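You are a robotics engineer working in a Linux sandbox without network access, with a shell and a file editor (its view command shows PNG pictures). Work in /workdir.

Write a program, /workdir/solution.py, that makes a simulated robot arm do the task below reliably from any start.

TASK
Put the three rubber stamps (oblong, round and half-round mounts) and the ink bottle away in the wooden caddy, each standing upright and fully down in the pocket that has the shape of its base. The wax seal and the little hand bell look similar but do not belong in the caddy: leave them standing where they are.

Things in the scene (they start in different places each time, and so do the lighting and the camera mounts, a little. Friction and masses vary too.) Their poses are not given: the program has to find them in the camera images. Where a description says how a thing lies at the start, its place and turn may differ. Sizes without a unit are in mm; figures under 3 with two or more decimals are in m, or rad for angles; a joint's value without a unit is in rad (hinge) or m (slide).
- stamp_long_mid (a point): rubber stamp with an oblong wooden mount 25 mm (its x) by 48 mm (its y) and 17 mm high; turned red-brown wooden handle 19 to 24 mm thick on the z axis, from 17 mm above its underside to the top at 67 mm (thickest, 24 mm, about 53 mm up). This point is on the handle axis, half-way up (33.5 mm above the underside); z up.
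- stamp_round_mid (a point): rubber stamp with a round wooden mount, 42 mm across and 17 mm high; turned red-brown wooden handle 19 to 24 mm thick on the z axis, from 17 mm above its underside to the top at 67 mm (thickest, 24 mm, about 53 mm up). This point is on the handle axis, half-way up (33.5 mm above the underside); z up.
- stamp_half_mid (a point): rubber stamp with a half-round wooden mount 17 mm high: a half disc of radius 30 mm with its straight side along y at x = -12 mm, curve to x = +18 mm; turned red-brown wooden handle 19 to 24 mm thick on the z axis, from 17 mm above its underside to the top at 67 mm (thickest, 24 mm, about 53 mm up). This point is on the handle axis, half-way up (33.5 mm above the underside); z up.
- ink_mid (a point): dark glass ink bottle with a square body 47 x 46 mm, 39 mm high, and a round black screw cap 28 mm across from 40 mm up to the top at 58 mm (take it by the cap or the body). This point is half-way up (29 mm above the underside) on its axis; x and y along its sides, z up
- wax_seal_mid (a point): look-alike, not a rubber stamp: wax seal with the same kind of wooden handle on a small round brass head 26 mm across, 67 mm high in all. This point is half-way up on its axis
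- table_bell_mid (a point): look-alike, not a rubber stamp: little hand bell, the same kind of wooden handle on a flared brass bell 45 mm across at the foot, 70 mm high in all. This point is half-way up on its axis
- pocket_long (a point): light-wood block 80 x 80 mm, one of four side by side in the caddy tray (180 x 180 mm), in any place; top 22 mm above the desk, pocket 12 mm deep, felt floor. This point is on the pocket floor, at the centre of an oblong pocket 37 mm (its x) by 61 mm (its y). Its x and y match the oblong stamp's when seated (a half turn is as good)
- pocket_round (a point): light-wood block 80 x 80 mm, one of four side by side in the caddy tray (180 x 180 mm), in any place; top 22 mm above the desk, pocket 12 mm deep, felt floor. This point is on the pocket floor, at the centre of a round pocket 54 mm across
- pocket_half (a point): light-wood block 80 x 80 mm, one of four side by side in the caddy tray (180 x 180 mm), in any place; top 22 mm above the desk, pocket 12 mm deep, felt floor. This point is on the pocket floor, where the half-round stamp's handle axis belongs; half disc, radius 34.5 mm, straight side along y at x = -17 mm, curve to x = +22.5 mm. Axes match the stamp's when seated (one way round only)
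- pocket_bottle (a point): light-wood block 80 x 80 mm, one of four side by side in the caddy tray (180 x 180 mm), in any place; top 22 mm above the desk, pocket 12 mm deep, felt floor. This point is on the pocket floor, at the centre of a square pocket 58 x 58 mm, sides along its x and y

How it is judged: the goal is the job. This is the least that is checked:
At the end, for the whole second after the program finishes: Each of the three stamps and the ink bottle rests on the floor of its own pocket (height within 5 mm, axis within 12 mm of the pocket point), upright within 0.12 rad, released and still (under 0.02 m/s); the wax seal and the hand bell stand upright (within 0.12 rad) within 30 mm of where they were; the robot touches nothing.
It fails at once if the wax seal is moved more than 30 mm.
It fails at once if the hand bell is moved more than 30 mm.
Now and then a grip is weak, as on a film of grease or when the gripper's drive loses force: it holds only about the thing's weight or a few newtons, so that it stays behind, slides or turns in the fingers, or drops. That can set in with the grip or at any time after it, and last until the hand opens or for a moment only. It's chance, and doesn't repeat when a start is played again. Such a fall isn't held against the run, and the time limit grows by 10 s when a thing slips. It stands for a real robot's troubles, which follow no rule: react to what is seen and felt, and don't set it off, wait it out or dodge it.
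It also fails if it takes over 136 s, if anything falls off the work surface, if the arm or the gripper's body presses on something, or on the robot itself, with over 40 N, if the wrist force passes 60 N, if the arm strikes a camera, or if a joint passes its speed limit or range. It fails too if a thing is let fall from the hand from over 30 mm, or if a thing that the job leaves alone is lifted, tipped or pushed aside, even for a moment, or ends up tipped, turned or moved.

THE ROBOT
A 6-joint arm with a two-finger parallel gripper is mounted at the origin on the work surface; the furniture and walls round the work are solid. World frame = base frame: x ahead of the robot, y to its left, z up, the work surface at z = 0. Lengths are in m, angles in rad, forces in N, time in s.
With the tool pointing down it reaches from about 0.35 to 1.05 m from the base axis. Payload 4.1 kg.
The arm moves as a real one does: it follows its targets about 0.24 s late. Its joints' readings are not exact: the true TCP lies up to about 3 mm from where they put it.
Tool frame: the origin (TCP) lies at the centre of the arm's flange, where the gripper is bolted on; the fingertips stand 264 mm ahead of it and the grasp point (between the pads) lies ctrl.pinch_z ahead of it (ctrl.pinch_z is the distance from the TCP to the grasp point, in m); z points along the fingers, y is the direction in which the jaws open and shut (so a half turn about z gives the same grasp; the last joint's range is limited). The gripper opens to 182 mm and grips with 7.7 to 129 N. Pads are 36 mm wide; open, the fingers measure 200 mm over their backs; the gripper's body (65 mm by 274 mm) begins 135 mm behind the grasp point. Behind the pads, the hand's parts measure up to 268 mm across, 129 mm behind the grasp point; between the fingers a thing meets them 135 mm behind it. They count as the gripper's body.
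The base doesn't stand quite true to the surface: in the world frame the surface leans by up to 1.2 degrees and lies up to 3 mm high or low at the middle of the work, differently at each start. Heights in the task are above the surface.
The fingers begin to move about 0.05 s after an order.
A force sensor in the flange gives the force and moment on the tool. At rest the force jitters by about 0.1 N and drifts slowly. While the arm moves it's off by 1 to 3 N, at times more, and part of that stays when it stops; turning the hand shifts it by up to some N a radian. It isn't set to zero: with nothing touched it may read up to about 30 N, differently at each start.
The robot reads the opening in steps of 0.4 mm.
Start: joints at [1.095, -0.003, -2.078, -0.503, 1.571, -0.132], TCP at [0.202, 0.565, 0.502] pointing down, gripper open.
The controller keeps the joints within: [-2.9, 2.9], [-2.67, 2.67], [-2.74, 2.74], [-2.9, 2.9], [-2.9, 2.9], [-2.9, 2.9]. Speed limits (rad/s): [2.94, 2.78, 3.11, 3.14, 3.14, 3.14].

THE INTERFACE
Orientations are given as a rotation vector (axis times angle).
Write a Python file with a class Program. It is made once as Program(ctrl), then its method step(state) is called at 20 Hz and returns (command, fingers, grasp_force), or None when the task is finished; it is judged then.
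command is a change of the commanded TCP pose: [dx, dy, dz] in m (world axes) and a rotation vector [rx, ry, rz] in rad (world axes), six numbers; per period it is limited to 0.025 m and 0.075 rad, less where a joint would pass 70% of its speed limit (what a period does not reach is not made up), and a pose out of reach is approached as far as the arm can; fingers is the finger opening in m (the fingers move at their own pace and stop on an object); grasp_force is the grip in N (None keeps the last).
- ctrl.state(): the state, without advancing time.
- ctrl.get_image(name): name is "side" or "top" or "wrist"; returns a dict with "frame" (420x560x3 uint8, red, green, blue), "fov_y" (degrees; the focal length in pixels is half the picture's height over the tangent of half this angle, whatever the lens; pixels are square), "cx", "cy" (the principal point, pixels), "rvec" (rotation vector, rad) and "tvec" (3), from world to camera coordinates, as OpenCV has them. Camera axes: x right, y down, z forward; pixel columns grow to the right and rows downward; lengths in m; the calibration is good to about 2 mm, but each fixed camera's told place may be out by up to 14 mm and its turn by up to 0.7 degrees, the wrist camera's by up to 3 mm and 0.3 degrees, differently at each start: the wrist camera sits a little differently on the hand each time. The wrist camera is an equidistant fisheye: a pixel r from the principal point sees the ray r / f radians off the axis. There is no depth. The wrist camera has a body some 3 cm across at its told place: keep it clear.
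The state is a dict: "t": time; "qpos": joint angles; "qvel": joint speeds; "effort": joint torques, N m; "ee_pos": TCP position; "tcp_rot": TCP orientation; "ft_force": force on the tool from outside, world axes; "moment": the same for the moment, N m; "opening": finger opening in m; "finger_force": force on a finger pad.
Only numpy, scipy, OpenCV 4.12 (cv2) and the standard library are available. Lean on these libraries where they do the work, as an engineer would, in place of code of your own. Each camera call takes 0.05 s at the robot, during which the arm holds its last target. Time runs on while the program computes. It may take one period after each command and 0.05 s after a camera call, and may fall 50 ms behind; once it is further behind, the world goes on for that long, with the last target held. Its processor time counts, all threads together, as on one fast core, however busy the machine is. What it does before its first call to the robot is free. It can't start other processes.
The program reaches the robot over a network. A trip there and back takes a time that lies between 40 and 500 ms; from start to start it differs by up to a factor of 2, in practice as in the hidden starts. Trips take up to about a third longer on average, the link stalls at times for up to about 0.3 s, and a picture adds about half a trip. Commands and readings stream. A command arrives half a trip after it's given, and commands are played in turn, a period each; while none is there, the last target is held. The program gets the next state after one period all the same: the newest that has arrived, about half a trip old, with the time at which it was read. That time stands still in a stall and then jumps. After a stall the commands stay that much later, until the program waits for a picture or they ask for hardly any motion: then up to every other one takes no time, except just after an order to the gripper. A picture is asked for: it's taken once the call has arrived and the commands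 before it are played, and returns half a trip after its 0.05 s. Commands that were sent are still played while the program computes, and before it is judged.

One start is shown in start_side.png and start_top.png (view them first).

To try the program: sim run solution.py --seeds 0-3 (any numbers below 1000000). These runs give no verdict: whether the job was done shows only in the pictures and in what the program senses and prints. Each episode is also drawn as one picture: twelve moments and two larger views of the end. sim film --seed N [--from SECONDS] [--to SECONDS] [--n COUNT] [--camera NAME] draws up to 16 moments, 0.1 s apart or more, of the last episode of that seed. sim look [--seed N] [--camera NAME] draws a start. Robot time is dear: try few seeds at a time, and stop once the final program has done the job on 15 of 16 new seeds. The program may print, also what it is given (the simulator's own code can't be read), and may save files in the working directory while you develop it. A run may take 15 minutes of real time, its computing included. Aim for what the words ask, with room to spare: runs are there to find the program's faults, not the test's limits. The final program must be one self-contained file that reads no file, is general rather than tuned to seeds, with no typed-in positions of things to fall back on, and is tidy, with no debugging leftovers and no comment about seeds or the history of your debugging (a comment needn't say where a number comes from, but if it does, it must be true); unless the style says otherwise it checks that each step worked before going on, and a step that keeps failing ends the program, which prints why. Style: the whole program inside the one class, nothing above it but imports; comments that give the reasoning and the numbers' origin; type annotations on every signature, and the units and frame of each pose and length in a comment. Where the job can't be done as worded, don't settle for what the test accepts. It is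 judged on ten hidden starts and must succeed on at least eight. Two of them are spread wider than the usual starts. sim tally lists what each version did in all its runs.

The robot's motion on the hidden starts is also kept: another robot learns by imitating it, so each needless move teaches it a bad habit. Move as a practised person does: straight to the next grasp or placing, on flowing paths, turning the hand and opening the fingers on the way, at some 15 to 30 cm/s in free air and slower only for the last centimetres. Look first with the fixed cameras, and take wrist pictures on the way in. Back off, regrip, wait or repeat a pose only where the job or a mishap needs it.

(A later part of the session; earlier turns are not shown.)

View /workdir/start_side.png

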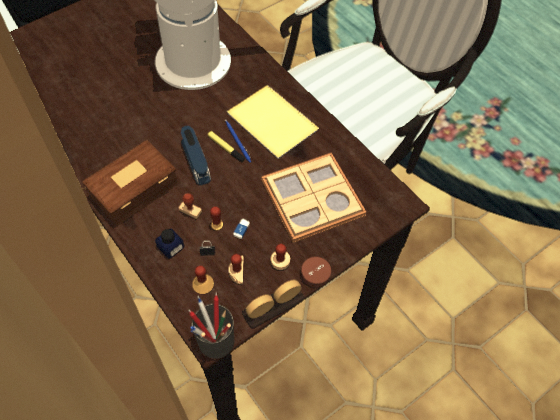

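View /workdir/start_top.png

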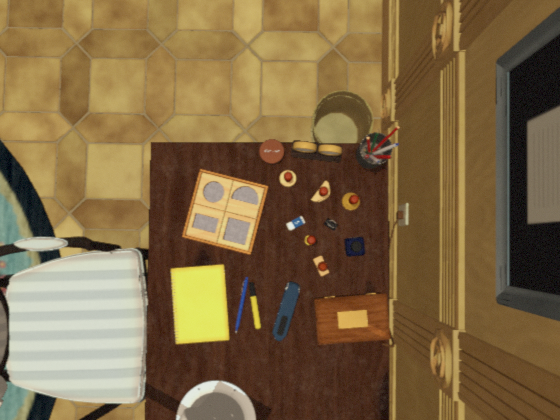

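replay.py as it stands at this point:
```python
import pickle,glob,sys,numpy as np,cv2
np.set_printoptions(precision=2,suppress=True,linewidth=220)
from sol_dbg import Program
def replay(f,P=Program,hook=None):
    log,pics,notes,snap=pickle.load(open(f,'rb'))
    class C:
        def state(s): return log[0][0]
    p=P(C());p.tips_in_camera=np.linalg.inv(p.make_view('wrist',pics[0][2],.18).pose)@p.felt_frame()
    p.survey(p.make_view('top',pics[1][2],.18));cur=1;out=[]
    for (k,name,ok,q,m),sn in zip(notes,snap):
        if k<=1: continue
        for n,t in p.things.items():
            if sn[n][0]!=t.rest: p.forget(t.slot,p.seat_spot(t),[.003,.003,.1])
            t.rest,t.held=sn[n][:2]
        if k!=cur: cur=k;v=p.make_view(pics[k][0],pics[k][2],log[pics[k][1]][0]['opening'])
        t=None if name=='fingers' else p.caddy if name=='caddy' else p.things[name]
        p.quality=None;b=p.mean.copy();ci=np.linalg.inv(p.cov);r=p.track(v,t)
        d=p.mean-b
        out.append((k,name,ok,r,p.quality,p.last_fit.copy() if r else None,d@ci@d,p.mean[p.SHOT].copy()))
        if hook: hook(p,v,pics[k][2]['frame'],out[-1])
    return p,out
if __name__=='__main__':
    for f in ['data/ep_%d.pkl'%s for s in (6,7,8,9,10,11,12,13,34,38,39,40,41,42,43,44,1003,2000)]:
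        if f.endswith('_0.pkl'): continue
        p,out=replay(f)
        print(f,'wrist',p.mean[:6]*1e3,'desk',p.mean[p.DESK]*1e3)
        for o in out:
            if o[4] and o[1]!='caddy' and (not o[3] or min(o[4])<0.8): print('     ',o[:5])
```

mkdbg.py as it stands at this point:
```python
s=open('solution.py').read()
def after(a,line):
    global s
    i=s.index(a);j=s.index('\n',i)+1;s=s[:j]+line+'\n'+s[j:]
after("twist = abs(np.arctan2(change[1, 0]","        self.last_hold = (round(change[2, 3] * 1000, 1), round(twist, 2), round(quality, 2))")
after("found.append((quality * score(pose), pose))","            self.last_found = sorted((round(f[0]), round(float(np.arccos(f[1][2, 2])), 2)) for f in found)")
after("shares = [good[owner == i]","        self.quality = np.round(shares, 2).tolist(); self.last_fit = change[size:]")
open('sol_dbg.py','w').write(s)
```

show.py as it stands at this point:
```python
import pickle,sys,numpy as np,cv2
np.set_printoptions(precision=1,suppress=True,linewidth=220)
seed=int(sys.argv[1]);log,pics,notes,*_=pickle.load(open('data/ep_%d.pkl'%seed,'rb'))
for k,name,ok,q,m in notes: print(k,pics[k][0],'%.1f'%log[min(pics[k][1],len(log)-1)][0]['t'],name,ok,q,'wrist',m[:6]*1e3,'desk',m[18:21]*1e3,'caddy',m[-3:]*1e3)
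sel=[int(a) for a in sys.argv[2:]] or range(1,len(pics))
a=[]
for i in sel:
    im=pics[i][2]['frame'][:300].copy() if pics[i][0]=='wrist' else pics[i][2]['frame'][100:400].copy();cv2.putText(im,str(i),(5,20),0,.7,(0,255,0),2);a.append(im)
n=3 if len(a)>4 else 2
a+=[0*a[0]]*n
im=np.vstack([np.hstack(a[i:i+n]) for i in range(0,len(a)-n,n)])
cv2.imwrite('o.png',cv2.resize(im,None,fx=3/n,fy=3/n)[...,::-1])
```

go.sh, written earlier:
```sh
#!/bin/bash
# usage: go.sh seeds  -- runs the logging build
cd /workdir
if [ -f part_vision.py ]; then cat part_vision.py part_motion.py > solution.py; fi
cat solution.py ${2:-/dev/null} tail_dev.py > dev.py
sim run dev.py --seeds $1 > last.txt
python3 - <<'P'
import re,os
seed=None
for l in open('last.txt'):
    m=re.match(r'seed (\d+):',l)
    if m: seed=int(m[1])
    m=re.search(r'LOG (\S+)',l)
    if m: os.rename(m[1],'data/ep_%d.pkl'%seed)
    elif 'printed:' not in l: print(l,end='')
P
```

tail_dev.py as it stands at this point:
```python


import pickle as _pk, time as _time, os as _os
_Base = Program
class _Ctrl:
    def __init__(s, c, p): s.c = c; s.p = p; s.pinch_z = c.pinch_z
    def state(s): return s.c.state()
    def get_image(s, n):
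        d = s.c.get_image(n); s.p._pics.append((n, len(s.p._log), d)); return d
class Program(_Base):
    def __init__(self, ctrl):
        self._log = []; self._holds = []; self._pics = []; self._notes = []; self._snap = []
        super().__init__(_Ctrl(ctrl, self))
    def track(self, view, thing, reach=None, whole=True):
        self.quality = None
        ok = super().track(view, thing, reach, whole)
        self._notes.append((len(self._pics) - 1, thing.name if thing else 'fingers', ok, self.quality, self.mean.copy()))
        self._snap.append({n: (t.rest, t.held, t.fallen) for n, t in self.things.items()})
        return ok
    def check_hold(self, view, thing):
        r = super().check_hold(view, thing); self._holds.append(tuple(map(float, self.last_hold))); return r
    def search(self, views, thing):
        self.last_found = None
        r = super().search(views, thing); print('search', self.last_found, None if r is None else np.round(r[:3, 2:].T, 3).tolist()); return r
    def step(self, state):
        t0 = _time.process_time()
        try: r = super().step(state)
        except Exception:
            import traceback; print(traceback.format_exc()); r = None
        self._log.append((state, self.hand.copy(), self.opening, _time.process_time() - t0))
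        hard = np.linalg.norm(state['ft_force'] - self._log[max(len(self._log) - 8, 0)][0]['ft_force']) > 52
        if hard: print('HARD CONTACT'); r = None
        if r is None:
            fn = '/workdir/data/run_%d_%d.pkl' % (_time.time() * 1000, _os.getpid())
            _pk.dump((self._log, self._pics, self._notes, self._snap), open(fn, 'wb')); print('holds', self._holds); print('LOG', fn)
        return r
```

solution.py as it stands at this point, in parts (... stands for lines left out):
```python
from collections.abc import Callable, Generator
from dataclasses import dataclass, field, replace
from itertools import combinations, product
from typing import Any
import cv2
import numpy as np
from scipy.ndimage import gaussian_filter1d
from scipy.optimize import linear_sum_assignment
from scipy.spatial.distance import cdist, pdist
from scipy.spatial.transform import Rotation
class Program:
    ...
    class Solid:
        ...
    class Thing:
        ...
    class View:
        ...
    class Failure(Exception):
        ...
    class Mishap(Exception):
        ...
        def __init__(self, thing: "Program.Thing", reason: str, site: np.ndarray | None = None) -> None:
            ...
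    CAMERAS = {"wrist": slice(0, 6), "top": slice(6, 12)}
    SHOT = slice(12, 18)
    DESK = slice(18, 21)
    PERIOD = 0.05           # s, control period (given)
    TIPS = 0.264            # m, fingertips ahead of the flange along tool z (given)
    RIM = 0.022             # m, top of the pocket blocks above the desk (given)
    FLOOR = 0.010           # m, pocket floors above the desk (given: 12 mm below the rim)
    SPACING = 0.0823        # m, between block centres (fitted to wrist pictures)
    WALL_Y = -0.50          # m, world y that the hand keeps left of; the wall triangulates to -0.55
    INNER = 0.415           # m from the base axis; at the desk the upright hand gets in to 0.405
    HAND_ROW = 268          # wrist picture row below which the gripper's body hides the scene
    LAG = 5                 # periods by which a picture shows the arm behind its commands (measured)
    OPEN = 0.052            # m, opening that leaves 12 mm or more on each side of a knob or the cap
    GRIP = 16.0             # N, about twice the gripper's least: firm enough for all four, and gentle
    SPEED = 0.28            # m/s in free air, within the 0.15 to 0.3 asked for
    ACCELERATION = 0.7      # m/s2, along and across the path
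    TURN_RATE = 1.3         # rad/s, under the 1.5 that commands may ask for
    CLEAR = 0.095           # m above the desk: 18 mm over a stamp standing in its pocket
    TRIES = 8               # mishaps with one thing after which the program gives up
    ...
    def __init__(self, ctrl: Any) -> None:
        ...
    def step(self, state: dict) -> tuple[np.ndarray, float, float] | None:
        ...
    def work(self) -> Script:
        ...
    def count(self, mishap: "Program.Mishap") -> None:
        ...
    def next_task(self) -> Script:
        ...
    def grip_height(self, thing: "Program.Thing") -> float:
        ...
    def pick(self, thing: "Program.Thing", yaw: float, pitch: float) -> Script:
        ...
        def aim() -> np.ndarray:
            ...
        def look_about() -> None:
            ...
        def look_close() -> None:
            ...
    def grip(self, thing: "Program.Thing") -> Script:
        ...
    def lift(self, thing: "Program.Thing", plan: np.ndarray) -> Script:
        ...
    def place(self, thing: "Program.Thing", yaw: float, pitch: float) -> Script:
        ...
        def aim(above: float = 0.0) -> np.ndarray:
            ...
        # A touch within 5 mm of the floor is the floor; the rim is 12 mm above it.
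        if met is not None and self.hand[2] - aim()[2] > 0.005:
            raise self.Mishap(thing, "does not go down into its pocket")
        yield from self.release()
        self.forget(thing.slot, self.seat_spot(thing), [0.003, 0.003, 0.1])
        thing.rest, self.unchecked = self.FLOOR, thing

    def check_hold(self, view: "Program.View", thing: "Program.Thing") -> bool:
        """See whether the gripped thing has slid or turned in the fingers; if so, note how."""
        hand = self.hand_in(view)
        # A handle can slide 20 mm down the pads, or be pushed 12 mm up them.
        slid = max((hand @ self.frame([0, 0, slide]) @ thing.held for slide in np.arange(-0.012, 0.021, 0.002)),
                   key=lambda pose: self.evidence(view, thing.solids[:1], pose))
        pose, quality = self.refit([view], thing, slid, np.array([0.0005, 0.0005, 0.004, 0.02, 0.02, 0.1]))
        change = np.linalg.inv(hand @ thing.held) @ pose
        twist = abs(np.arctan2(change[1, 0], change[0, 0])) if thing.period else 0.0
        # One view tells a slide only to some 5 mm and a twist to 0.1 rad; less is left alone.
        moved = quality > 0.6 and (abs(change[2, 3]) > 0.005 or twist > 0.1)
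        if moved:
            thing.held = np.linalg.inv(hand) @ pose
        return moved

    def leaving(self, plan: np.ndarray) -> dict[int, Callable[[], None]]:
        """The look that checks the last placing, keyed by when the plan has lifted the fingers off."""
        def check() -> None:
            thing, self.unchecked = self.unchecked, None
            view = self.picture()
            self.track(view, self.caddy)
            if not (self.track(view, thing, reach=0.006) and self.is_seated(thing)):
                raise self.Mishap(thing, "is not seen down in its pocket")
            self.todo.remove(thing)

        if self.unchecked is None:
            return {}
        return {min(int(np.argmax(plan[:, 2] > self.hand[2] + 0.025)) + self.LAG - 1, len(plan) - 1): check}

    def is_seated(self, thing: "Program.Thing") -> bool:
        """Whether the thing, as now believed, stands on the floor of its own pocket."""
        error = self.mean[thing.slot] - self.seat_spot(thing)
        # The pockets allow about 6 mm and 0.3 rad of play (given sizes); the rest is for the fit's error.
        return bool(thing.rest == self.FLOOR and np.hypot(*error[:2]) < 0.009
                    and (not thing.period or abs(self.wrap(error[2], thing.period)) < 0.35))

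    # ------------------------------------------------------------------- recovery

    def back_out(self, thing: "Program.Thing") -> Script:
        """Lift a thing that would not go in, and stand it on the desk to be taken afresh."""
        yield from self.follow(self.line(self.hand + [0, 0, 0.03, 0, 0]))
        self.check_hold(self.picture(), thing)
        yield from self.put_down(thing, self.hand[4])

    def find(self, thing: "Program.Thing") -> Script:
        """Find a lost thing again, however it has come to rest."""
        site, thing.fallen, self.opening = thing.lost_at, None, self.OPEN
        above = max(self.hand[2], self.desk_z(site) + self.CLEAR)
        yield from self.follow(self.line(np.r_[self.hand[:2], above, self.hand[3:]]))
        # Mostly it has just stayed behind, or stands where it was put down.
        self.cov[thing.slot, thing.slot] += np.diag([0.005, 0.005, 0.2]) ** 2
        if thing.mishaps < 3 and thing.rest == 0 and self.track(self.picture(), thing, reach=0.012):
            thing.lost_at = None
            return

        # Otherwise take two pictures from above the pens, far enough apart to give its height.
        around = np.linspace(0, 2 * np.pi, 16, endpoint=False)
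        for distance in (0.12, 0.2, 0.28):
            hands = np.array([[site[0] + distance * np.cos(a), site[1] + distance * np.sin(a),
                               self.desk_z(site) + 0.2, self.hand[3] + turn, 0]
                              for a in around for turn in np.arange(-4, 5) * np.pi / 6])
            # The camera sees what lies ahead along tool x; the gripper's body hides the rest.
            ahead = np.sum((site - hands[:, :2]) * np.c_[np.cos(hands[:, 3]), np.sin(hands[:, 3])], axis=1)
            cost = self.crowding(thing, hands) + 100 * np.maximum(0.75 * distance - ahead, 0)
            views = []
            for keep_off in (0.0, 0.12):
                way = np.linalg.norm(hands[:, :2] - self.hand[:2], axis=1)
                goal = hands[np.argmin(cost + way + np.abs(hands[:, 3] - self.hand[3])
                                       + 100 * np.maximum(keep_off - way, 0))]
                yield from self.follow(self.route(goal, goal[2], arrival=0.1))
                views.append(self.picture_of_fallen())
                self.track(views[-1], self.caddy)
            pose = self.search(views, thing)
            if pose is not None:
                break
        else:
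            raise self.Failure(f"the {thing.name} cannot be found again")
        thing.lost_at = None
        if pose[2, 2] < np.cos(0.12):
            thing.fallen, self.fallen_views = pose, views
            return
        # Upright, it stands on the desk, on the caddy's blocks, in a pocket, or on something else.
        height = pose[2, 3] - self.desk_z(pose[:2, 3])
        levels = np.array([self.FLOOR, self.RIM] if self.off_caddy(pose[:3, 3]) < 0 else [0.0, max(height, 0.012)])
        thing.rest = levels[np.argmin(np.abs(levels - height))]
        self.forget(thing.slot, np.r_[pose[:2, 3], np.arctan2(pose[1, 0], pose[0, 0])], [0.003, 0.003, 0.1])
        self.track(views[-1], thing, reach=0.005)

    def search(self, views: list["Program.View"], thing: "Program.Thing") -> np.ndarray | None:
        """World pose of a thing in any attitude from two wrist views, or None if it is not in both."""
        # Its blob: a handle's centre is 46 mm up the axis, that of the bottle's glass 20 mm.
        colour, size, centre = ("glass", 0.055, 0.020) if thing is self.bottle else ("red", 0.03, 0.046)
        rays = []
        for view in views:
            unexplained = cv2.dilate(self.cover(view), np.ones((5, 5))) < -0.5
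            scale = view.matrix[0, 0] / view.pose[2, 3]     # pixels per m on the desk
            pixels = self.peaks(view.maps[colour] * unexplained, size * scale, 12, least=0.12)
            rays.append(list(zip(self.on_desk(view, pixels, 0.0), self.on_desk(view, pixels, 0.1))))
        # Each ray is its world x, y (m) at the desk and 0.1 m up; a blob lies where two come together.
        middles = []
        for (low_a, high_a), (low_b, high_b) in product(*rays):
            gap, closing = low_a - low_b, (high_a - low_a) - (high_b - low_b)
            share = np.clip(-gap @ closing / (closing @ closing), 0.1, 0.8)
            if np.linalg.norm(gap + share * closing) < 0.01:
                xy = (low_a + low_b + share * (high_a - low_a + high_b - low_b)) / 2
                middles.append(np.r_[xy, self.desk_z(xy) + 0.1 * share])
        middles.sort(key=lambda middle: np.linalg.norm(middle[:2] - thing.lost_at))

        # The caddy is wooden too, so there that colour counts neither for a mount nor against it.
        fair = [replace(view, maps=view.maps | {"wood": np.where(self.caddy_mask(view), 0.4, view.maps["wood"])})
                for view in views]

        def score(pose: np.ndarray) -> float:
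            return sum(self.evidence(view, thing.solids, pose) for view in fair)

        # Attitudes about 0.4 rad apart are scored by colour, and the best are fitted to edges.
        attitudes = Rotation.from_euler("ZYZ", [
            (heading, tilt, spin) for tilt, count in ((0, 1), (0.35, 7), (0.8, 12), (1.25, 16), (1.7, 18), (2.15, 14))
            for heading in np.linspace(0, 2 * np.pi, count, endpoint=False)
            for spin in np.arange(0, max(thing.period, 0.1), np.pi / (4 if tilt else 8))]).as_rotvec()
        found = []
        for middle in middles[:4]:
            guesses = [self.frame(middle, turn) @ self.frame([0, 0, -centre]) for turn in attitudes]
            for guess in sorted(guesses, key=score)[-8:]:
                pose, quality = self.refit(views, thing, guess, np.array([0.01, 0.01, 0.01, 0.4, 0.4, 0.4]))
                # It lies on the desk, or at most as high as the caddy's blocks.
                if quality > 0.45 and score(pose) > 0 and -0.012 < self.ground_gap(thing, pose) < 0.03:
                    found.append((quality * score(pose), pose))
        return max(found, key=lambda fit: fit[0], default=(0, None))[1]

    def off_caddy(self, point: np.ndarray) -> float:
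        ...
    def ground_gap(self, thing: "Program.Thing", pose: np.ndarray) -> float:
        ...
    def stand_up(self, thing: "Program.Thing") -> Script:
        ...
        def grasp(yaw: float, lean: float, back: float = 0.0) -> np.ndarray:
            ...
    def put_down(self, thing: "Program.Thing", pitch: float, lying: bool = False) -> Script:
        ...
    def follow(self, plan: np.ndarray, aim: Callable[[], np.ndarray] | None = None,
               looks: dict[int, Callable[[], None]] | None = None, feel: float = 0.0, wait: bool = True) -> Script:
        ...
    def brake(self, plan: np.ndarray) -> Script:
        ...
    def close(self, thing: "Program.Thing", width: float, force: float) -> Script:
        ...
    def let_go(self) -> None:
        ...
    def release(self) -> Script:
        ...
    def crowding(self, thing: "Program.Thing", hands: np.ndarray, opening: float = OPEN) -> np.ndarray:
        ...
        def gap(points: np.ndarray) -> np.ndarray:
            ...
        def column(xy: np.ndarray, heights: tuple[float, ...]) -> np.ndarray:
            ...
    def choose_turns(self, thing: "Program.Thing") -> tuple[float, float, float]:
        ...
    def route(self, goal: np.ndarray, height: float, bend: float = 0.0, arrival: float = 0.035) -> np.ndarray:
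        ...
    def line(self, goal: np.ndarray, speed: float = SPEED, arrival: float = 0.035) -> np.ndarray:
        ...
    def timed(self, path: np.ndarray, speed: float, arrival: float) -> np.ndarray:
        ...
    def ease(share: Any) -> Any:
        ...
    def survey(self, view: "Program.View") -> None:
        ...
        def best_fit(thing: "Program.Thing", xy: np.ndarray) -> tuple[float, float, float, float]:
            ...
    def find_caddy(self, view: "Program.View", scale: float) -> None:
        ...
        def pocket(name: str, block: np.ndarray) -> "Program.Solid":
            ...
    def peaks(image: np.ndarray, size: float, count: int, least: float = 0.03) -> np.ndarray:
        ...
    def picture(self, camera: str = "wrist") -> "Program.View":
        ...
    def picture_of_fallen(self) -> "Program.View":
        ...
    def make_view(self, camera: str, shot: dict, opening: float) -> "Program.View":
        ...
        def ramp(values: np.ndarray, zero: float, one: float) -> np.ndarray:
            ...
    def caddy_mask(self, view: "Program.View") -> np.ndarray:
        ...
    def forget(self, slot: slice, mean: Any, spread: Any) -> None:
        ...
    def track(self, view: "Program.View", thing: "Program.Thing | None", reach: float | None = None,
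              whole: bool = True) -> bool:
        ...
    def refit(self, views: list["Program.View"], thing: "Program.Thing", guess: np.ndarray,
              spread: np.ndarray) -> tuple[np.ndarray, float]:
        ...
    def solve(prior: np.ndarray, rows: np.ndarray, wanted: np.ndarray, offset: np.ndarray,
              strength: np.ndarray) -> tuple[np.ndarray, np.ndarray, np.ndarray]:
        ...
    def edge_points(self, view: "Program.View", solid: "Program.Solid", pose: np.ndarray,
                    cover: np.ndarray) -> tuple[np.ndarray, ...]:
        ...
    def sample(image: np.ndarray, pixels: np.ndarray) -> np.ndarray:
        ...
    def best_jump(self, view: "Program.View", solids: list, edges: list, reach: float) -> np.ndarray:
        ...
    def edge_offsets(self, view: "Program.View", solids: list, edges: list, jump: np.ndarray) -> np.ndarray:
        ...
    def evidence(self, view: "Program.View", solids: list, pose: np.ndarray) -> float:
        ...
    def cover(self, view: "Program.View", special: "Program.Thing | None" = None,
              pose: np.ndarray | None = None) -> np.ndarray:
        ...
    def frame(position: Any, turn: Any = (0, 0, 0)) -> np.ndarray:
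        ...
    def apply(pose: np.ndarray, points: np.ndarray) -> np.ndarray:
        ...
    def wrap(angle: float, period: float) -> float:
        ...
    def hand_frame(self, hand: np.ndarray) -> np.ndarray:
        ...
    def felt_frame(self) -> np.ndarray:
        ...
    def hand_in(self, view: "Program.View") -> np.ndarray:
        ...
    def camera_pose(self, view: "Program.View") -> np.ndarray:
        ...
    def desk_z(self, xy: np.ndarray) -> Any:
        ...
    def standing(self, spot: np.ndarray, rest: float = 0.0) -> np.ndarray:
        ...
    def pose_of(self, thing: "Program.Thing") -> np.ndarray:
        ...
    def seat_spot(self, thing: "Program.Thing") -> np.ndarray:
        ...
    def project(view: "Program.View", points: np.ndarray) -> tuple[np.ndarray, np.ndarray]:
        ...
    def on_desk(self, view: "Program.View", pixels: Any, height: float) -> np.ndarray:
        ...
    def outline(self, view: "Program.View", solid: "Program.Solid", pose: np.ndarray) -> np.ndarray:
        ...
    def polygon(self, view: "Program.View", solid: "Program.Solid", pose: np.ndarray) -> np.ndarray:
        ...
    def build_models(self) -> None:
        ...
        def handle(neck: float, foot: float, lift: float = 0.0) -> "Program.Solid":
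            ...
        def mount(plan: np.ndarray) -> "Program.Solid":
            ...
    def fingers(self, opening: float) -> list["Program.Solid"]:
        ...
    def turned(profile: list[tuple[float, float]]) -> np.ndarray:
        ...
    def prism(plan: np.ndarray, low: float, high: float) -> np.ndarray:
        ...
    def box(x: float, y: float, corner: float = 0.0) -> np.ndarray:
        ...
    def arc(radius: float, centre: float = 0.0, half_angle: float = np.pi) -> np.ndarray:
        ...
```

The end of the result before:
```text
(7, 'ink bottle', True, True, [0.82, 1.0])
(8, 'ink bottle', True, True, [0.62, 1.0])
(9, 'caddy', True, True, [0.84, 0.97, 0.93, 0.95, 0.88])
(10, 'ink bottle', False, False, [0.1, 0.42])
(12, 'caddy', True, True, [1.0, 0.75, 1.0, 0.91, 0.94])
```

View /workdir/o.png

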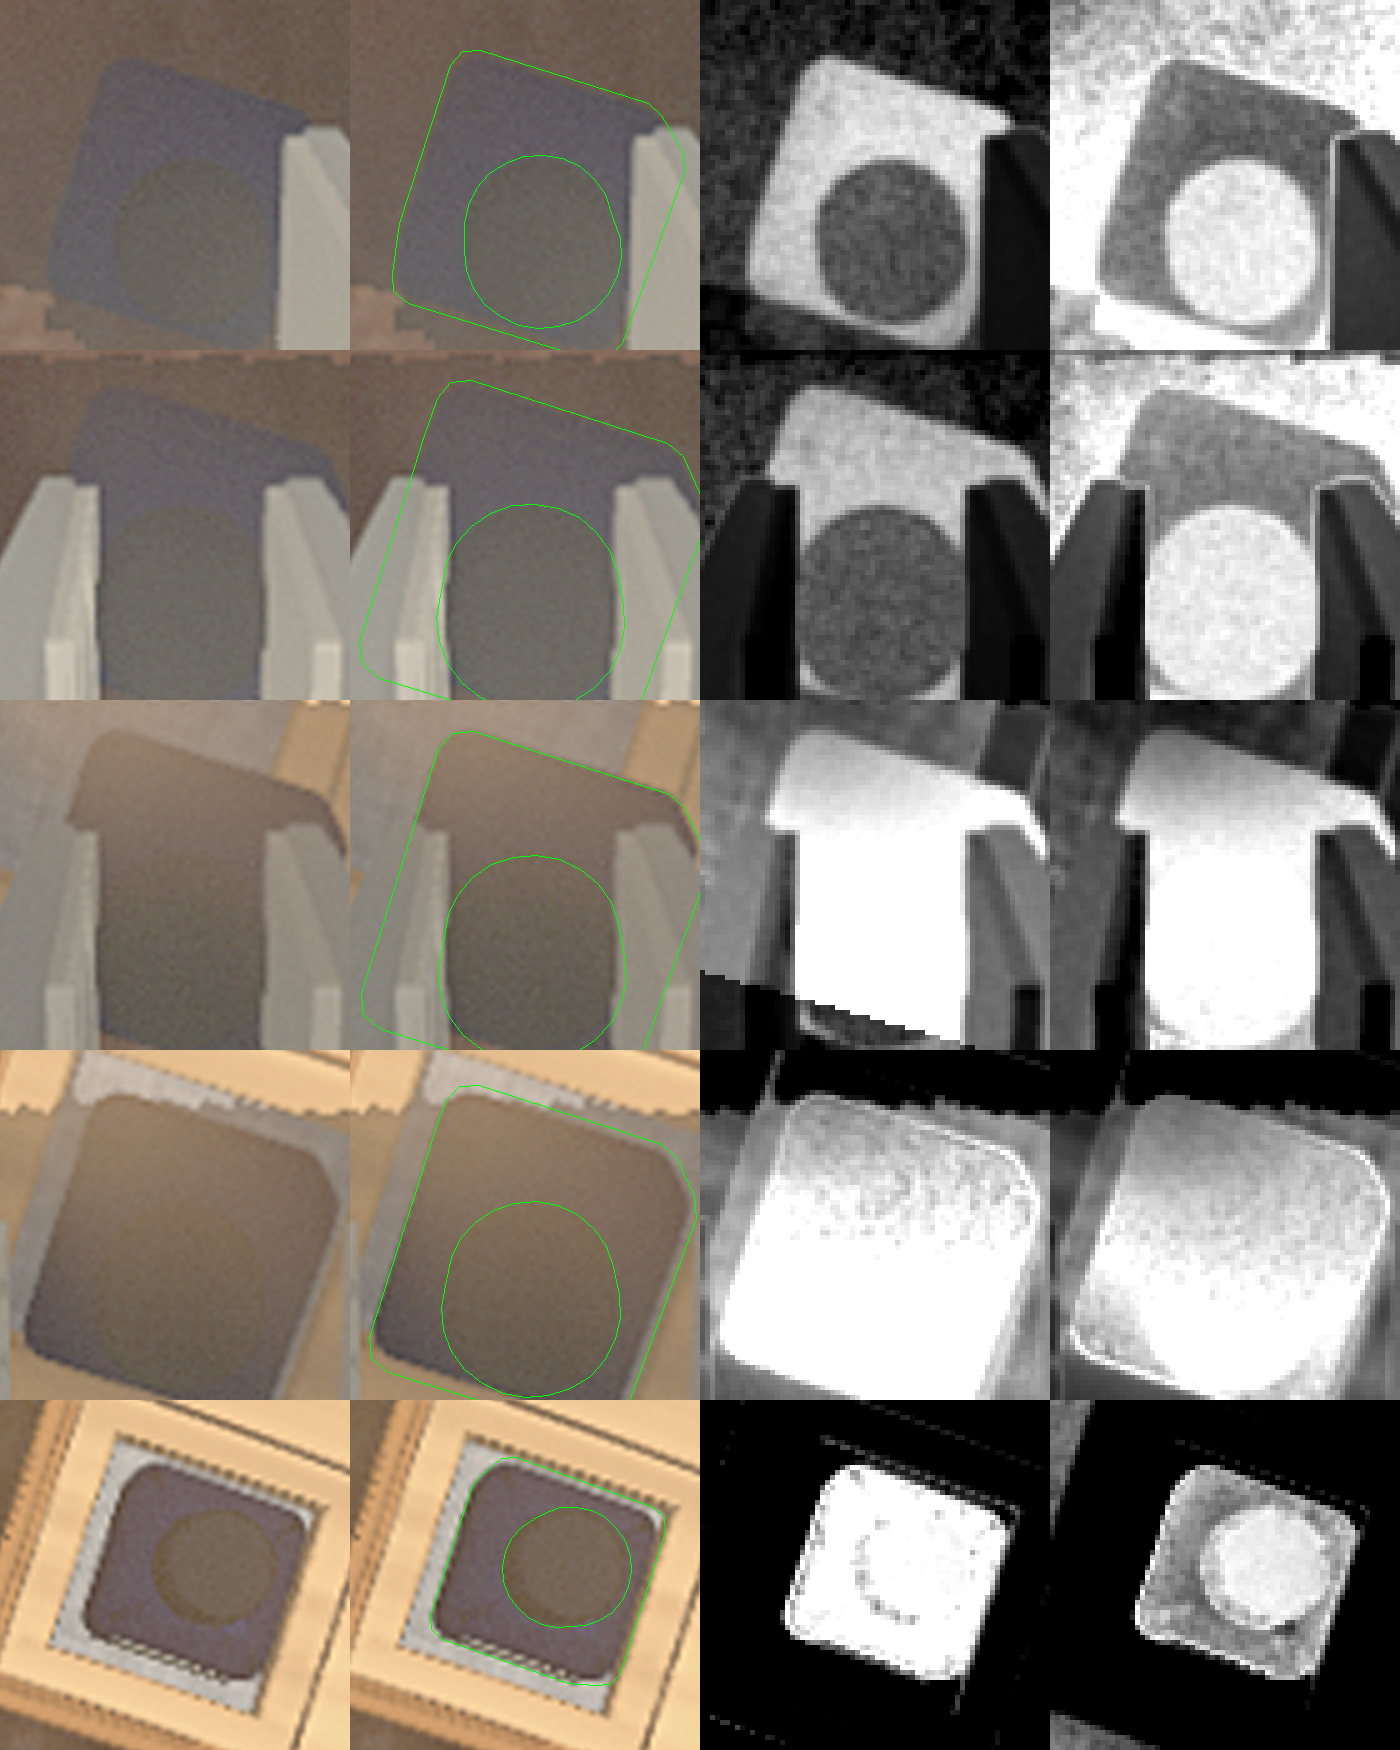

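```bash
cd /workdir && export OMP_NUM_THREADS=1 OPENBLAS_NUM_THREADS=1 && cat > t_c.py <<'E'
import sys,pickle,numpy as np,cv2
from replay import *
rows=[];vs={}
def hook(p,v,fr,o):
    if o[0]>=11:
        t=p.bottle;t.lost_at=p.pose_of(t)[:2,3]
        unexplained = cv2.dilate(p.cover(v), np.ones((5, 5))) < -0.5
        scale = v.matrix[0, 0] / v.pose[2, 3]
        px=p.peaks(v.maps['glass'] * unexplained, .055 * scale, 12, least=0.12)
        m=np.repeat(np.uint8(255*v.maps['glass']*unexplained)[...,None],3,2)
        for q in px: cv2.circle(m,tuple(map(int,q)),4,(255,0,0),1)
        rows.append(np.hstack([np.uint8(255*(fr[:268]/255.)**0.6),m]))
        b,c=p.mean.copy(),p.cov.copy();r=p.track(v,t,reach=.006);print(o[0],r,p.quality,p.is_seated(t));p.mean,p.cov=b,c
        vs[o[0]]=v
        if o[0] in (12,14,16): print(p.search([vs[o[0]-1],v],t))
replay('data/ep_2000.pkl',hook=hook)
cv2.imwrite('o.png',np.vstack(rows)[...,::-1])
E
python3 t_c.py
```

View /workdir/o.png

```text
11 False [0.0, 0.0] True
12 True [0.5, 1.0] True
None
13 True [0.88, 0.98] True
14 False [0.0, 0.0] True
None
15 False [0.0, 0.66] True
16 False [0.16, 0.33] True
None
```

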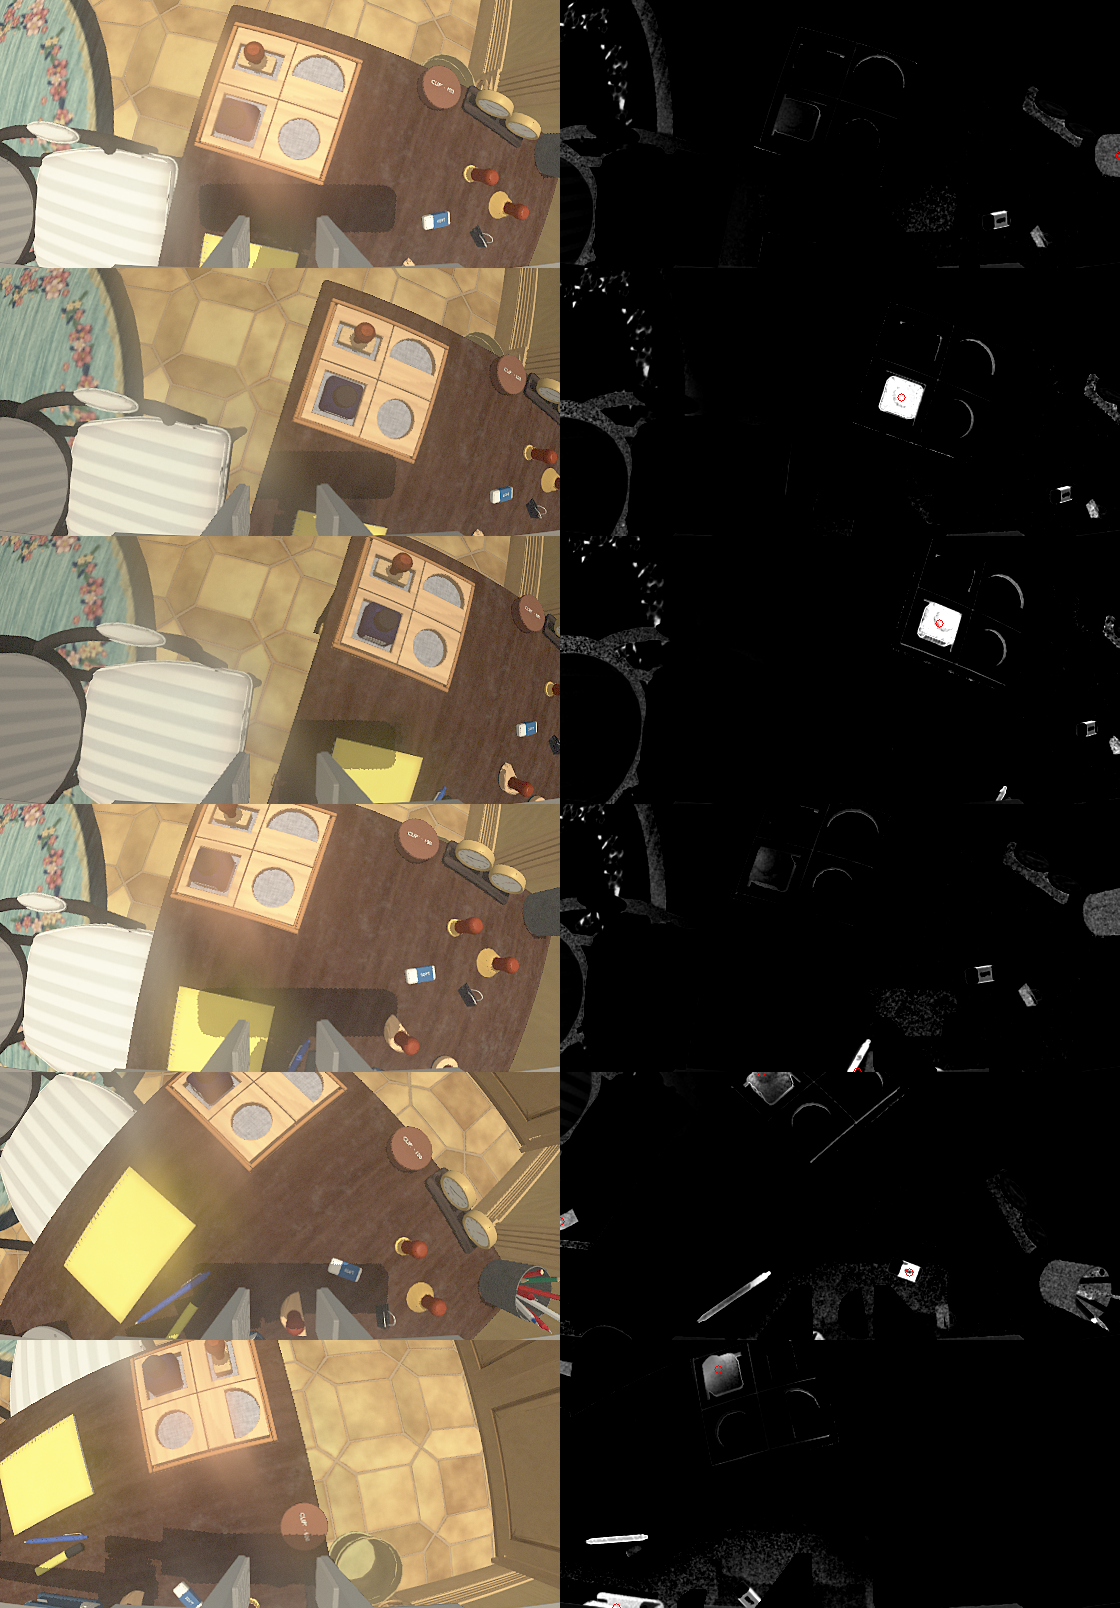

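```bash
cd /workdir && python3 - <<'E'
s=open('solution.py').read()
def rep(a,b):
    global s
    assert s.count(a)==1,(s.count(a),a)
    s=s.replace(a,b)

rep('''    def check_hold(self, view: "Program.View", thing: "Program.Thing") -> bool:
        """See whether the gripped thing has slid or turned in the fingers; if so, note how."""
        hand = self.hand_in(view)
        # A handle can slide 20 mm down the pads, or be pushed 12 mm up them.
        slid = max((hand @ self.frame([0, 0, slide]) @ thing.held for slide in np.arange(-0.012, 0.021, 0.002)),
''','''    def check_hold(self, view: "Program.View", thing: "Program.Thing", pushed: float = 0.0) -> bool:
        """See whether the gripped thing has slid or turned in the fingers; if so, note how.

        It can slide 20 mm down the pads, but up them only as far (m) as it may have been `pushed`.
        """
        hand = self.hand_in(view)
        slid = max((hand @ self.frame([0, 0, slide]) @ thing.held for slide in np.arange(-pushed, 0.021, 0.002)),
''')
rep('''        change = np.linalg.inv(hand @ thing.held) @ pose
''','''        change = np.linalg.inv(hand @ thing.held) @ pose
        change[2, 3] = min(change[2, 3], pushed)
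''')
rep('''            thing.held = np.linalg.inv(hand) @ pose
        return moved''','''            thing.held = thing.held @ change
        return moved''')
rep('''        self.check_hold(self.picture(), thing)
''','''        self.check_hold(self.picture(), thing, pushed=self.RIM - self.FLOOR)
''')

a=s.index('    def leaving(self'); b=s.index('    def is_seated(self')
s=s[:a]+'''    def leaving(self, plan: np.ndarray) -> dict[int, Callable[[], None]]:
        """The looks that check the last placing, keyed by their index in the plan."""
        def check(last_chance: bool) -> None:
            thing = self.unchecked
            if thing is None:
                return
            view = self.picture()
            self.track(view, self.caddy)
            if self.track(view, thing, reach=0.006) and self.is_seated(thing):
                self.unchecked = None
                self.todo.remove(thing)
            elif last_chance:
                self.unchecked = None
                raise self.Mishap(thing, "is not seen down in its pocket")

        # The first comes when the fingers have lifted off. A smudge on the lens may veil the thing
        # in that one, so the second waits until the hand has moved aside.
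        risen = min(int(np.argmax(plan[:, 2] > self.hand[2] + 0.025)) + self.LAG - 1, len(plan) - 1)
        aside = int(np.argmax(np.linalg.norm(plan[:, :2] - self.hand[:2], axis=1) > 0.07)) + self.LAG
        if aside <= risen:
            return {risen: lambda: check(True)}
        return {risen: lambda: check(False), aside: lambda: check(True)}

'''+s[b:]

a=s.index('        # Mostly it has just stayed behind'); b=s.index('        if pose[2, 2] < np.cos(0.12):')
s=s[:a]+'''        self.cov[thing.slot, thing.slot] += np.diag([0.005, 0.005, 0.2]) ** 2
        # Mostly it has just stayed behind, or stands where it was put down.
        if thing.mishaps < 3 and thing.rest == 0 and self.track(self.picture(), thing, reach=0.012):
            thing.lost_at = None
            return

        # Otherwise take pictures from above the pens until two of them show it.
        views, stations, put_away = [], [], self.is_seated(thing)
        for distance in (0.12, 0.12, 0.18, 0.18, 0.24, 0.24):
            stations.append(self.viewpoint(thing, distance, stations))
            yield from self.follow(self.route(stations[-1], stations[-1][2], arrival=0.1))
            views.append(self.picture_of_fallen())
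            self.track(views[-1], self.caddy)
            if put_away and self.track(views[-1], thing, reach=0.006) and self.is_seated(thing):
                thing.lost_at = None
                return
            # One that was felt to go down is likelier veiled than fallen, so it gets a third look first.
            fits = [fit for pair in combinations(views, 2) for fit in self.search(pair, thing)
                    ] if len(views) > 1 + put_away else []
            if fits:
                break
        else:
            raise self.Failure(f"the {thing.name} cannot be found again")
        _, pose, views = max(fits, key=lambda fit: fit[0])
        thing.lost_at = None
'''+s[b:]

rep('''    def search(self, views: list["Program.View"], thing: "Program.Thing") -> np.ndarray | None:
        """World pose of a thing in any attitude from two wrist views, or None if it is not in both."""
''','''    def viewpoint(self, thing: "Program.Thing", distance: float, earlier: list[np.ndarray]) -> np.ndarray:
        """A near hand pose that looks at a lost thing's site from `distance` m aside."""
        site = thing.lost_at
        hands = np.array([[site[0] + distance * np.cos(a), site[1] + distance * np.sin(a),
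                           self.desk_z(site) + 0.2, self.hand[3] + turn, 0]
                          for a in np.arange(16) * np.pi / 8 for turn in np.arange(-4, 5) * np.pi / 6])
        # The camera sees what lies ahead along tool x; the gripper's body hides the rest.
        ahead = np.sum((site - hands[:, :2]) * np.c_[np.cos(hands[:, 3]), np.sin(hands[:, 3])], axis=1)
        # Pictures must be some 120 mm apart to give a height.
        overlap = sum(np.maximum(0.12 - np.linalg.norm(hands[:, :2] - hand[:2], axis=1), 0) for hand in earlier)
        way = np.linalg.norm(hands[:, :2] - self.hand[:2], axis=1) + np.abs(hands[:, 3] - self.hand[3])
        cost = self.crowding(thing, hands) + 100 * (np.maximum(0.75 * distance - ahead, 0) + overlap) + way
        return hands[np.argmin(cost)]

    def search(self, views: tuple["Program.View", "Program.View"], thing: "Program.Thing") -> list[tuple]:
        """Fits of a thing in any attitude to two wrist views: each a merit, a world pose and the views."""
''')
rep('''                    found.append((quality * score(pose), pose))
        return max(found, key=lambda fit: fit[0], default=(0, None))[1]
''','''                    found.append((quality * score(pose), pose, views))
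        return found
''')
open('solution.py','w').write(s)
E
grep -n "leaving\|fallen_views" solution.py; cat t_search.py
```

```text
114:        self.fallen_views = []              # the pictures in which a fallen thing was found
160:            yield from self.follow(plan, looks=self.leaving(plan))
214:        looks = {min(over + self.LAG, len(plan) - 3): look_close} | self.leaving(plan)
301:    def leaving(self, plan: np.ndarray) -> dict[int, Callable[[], None]]:
370:            thing.fallen, self.fallen_views = pose, views
480:        pose, quality = self.refit([*self.fallen_views, self.picture_of_fallen()], thing, thing.fallen,
import pickle,numpy as np,cv2,time,sys
from sol_dbg import Program
T=[]
for seed,name,pairs in((32,'half-round stamp',[(10,11),(12,13)]),(29,'oblong stamp',None),(30,'oblong stamp',None),(31,'half-round stamp',None),(25,'half-round stamp',None),(26,'round stamp',None),(27,'round stamp',None),(24,'ink bottle',None),(28,'ink bottle',None)):
    log,pics,notes,snap=pickle.load(open('data/ep_%s.pkl'%seed,'rb'))
    class C:
        def state(s): return log[0][0]
    p=Program(C());p.tips_in_camera=np.linalg.inv(p.make_view('wrist',pics[0][2],.18).pose)@p.felt_frame();p.survey(p.make_view('top',pics[1][2],.18))
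    if pairs is None:
        hi=[k for k,(n,i,d) in enumerate(pics) if k>3 and log[i][1][2]>.18];pairs=[tuple(hi[:2])]
    for a,b in pairs:
        j=[n[0] for n in notes].index(b);p.mean=notes[j][4].copy()
        for n,t in p.things.items(): t.rest=snap[j][n][0]
        views=[]
        for k in(a,b):
            v=p.make_view('wrist',pics[k][2],.052);v.maps['wood']=np.maximum(v.maps['wood'],v.maps['shaded wood']);views.append(v)
        t=p.things[name];t.lost_at=log[pics[a-1][1]][1][:2];t0=time.time();r=p.search(views,t);print(seed,a,b,p.last_found[-4:],None if r is None else (np.round(r[:3,2:].T,3).tolist(),round(p.ground_gap(t,r),4)),'%.1f'%(time.time()-t0))
        if r is not None:
          for v,k in zip(views,(a,b)):
            im=pics[k][2]['frame'].copy();q=np.linalg.inv(p.camera_pose(v))@r;c=p.project(v,p.apply(q,np.array([[0,0,.03]])))[0][0]
            im=cv2.resize(cv2.getRectSubPix(im,(101,101),tuple(map(float,c))),None,fx=3,fy=3)
            for s in t.solids: cv2.polylines(im,[np.int32((p.project(v,p.outline(v,s,q))[0]-c)*3+151)],True,(0,255,0))
            T.append(im)
while len(T)%6: T.append(0*T[0])
cv2.imwrite('o.png',np.vstack([np.hstack(T[i:i+6]) for i in range(0,len(T),6)])[...,::-1])
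```

```bash
cd /workdir && python3 - <<'E'
s=open('solution.py').read()
def rep(a,b):
    global s
    assert s.count(a)==1,(s.count(a),a)
    s=s.replace(a,b)
rep("looks = {min(over + self.LAG, len(plan) - 3): look_close} | self.leaving(plan)","looks = self.leaving(plan) | {min(over + self.LAG, len(plan) - 3): look_close}")
a=s.index("        # Otherwise take pictures from above the pens until"); b=s.index('        if pose[2, 2] < np.cos(0.12):')
s=s[:a]+'''        # Otherwise take pictures from above the pens until two of them show it.
        views, stations, put_away = [], [], self.is_seated(thing)
        for distance in (0.12, 0.12, 0.18, 0.18, 0.24, 0.24):
            stations.append(self.viewpoint(thing, distance, stations))
            yield from self.follow(self.route(stations[-1], stations[-1][2], arrival=0.1))
            view = self.picture_of_fallen()
            self.track(view, self.caddy)
            if put_away and self.track(view, thing, reach=0.006) and self.is_seated(thing):
                thing.lost_at = None                        # it was only veiled before
                return
            fits = [fit for earlier in views for fit in self.search([earlier, view], thing)]
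            if fits:
                break
            views.append(view)
        else:
            raise self.Failure(f"the {thing.name} cannot be found again")
        _, pose, views = max(fits, key=lambda fit: fit[0])
        thing.lost_at = None
'''+s[b:]
rep('''    def search(self, views: tuple["Program.View", "Program.View"], thing: "Program.Thing") -> list[tuple]:''','''    def search(self, views: list["Program.View"], thing: "Program.Thing") -> list[tuple[float, np.ndarray, list]]:''')
rep("self.track(views[-1], thing, reach=0.005)","self.track(view, thing, reach=0.005)")
open('solution.py','w').write(s)

d=open('mkdbg.py').read()
d=d.replace('found.append((quality * score(pose), pose))','found.append((quality * score(pose), pose, views))')
open('mkdbg.py','w').write(d)
t=open('tail_dev.py').read()
t=t.replace("def check_hold(self, view, thing):","def check_hold(self, view, thing, pushed=0.0):").replace("super().check_hold(view, thing)","super().check_hold(view, thing, pushed)")
t=t.replace("print('search', self.last_found, None if r is None else np.round(r[:3, 2:].T, 3).tolist())","print('search', self.last_found)")
open('tail_dev.py','w').write(t)
t=open('t_search.py').read()
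t=t.replace("r=p.search(views,t);","r=max(p.search(views,t),key=lambda f:f[0],default=(0,None))[1];")
open('t_search.py','w').write(t)
E
export OMP_NUM_THREADS=1 OPENBLAS_NUM_THREADS=1; python3 mkdbg.py && python3 t_search.py; cp data/ep_2000.pkl data/old_2000b.pkl; ./go.sh 2000 && python3 show.py 2000 | cut -c1-70 | tail -32
```

```text
32 10 11 [(1618, 1.42), (1739, 1.36), (1743, 1.41), (2007, 1.51)] ([[0.536, -0.842, 0.061], [0.556, -0.085, 0.017]], np.float64(-0.0027)) 0.6
32 12 13 [(2311, 1.58), (2511, 1.59), (2537, 1.59), (2568, 1.66)] ([[0.543, -0.834, -0.093], [0.554, -0.084, 0.022]], np.float64(0.0002)) 0.3
29 6 7 [(1182, 1.86), (1741, 1.86), (1741, 1.86), (1746, 1.85)] ([[-0.1, 0.955, -0.28], [0.585, -0.118, 0.028]], np.float64(-0.002)) 0.6
30 17 18 [(2180, 1.5), (2247, 1.39), (2284, 1.38), (2299, 1.39)] ([[0.953, -0.24, 0.184], [0.582, -0.346, 0.009]], np.float64(-0.0054)) 0.8
31 19 20 [(2786, 1.63), (2861, 1.63), (2876, 1.63), (2921, 1.63)] ([[-0.058, 0.997, -0.055], [0.535, -0.293, 0.026]], np.float64(0.0057)) 0.9
25 21 22 [(2834, 1.67), (3113, 1.68), (3145, 1.68), (3146, 1.68)] ([[0.593, 0.798, -0.111], [0.45, -0.302, 0.025]], np.float64(0.0035)) 1.2
26 18 19 [(1691, 1.36), (1731, 1.35), (1734, 1.36), (1773, 1.37)] ([[0.882, -0.426, 0.203], [0.475, -0.254, 0.022]], np.float64(0.0018)) 0.3
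27 17 18 [(2010, 1.71), (2019, 1.71), (2039, 1.71), (2043, 1.71)] ([[-0.515, 0.846, -0.137], [0.431, -0.235, 0.023]], np.float64(0.001)) 0.3
24 6 7 [(737, 0.15), (941, 1.44), (984, 1.44), (1095, 1.67)] ([[-0.871, -0.481, -0.1], [0.552, -0.077, 0.027]], np.float64(-0.0034)) 0.2
28 10 11 [(1745, 1.79), (1841, 1.92), (2213, 1.65), (2514, 1.69)] ([[-0.292, 0.949, -0.119], [0.569, -0.237, 0.026]], np.float64(-0.0039)) 0.2
seed 2000: ran (37.34 s, 0.19 s of it while the program computed)
  peaks (forces smoothed over 0.04 s; joint_speed as a share of its limit): {'wrist_N': 7.74, 'joint_speed': 0.44}
    16.5 s: the ink bottle is not seen down in its pocket.
    All four things are in their pockets.
    holds [(0.0, 0.01, 1.0), (-1.7, 0.0, 0.51), (-0.1, 0.03, 0.33), (-1.0, 0.0, 0.41)]
seed 2000 drawn, picture: /workdir/pics/film_91_2000.png
1 run
2 wrist 3.1 hand bell False None wrist [ 0.1 -0.2 -0.2  0.8 -0.8  0.6]
3 wrist 3.7 fingers True [0.97, 1.0] wrist [ 1.2  0.3 -0.3  3.4 -1.3 -
3 wrist 3.7 caddy True [0.66, 0.9, 1.0, 0.95, 0.87] wrist [ 1.2  0.3 -
3 wrist 3.7 oblong stamp True [0.96, 0.91] wrist [ 1.2  0.3 -0.2  3.5 
4 wrist 5.0 oblong stamp False None wrist [ 1.2  0.3 -0.2  3.5 -1.3  0
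5 wrist 7.4 caddy True [0.89, 0.84, 1.0, 0.95] wrist [ 1.2  0.1 -0.1  
6 wrist 9.2 caddy True [0.9, 0.83, 0.97] wrist [ 1.2  0.1 -0.   2.1 -1
6 wrist 9.2 oblong stamp True [1.0, 1.0] wrist [ 1.3 -0.  -0.   1.8 -1
7 wrist 10.7 caddy True [0.53, 0.44, 0.92, 0.88, 0.79] wrist [ 1.2  0.
7 wrist 10.7 ink bottle True [0.86, 1.0] wrist [ 1.2  0.1 -0.   2.  -1
8 wrist 11.6 ink bottle True [0.5, 1.0] wrist [ 1.2  0.1 -0.   1.9 -1.
9 wrist 13.6 caddy True [0.84, 0.97, 0.91, 0.95, 0.88] wrist [ 1.3  0.
10 wrist 15.7 caddy True [0.8, 0.93, 0.97, 0.92, 0.89] wrist [ 1.3  0.
10 wrist 15.7 ink bottle False [0.13, 0.53] wrist [ 1.3  0.1 -0.   1.9
11 wrist 16.2 caddy True [0.8, 0.85, 0.98, 0.97, 0.92] wrist [ 1.3  0.
11 wrist 16.2 ink bottle False [0.35, 0.54] wrist [ 1.3  0.  -0.   1.8
12 wrist 18.3 caddy True [0.7, 0.64, 1.0, 0.94, 0.72] wrist [ 1.3 -0. 
12 wrist 18.3 ink bottle False [0.0, 0.0] wrist [ 1.3 -0.  -0.   1.5 -
13 wrist 19.7 caddy True [1.0, 0.78, 1.0, 0.91, 0.92] wrist [ 1.4 -0.1
13 wrist 19.7 ink bottle True [0.5, 1.0] wrist [ 1.3 -0.1  0.   1.2 -2
14 wrist 21.6 caddy True [0.5, 0.92, 0.44] wrist [ 1.4 -0.1 -0.   1.3 
14 wrist 21.6 half-round stamp True [0.48, 1.0] wrist [ 1.4 -0.1 -0.  
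15 wrist 22.8 half-round stamp True [1.0] wrist [ 1.4 -0.1 -0.   1.3 -
16 wrist 25.9 caddy True [0.98, 0.93, 0.78] wrist [ 1.6 -0.1  0.1  0.6
17 wrist 27.9 caddy True [0.98, 0.92, 1.0, 0.83] wrist [ 1.7 -0.1  0.2
17 wrist 27.9 half-round stamp True [1.0, 0.89] wrist [ 1.6 -0.2  0.2 
18 wrist 29.8 caddy False None wrist [ 1.6 -0.2  0.2  0.1 -3.3  0.6] d
18 wrist 29.8 round stamp True [0.97, 1.0] wrist [ 1.6 -0.3  0.1 -0.  
19 wrist 30.8 round stamp True [1.0] wrist [ 1.6 -0.3  0.1 -0.  -3.4  
20 wrist 33.2 caddy True [1.0] wrist [ 1.6 -0.3  0.1 -0.  -3.4  0.5] d
21 wrist 35.1 caddy True [1.0, 0.96] wrist [ 1.6 -0.3  0.1  0.  -3.4  
21 wrist 35.1 round stamp True [1.0, 0.93] wrist [ 1.6 -0.4  0.1 -0.5
```

View /workdir/pics/film_91_2000.png

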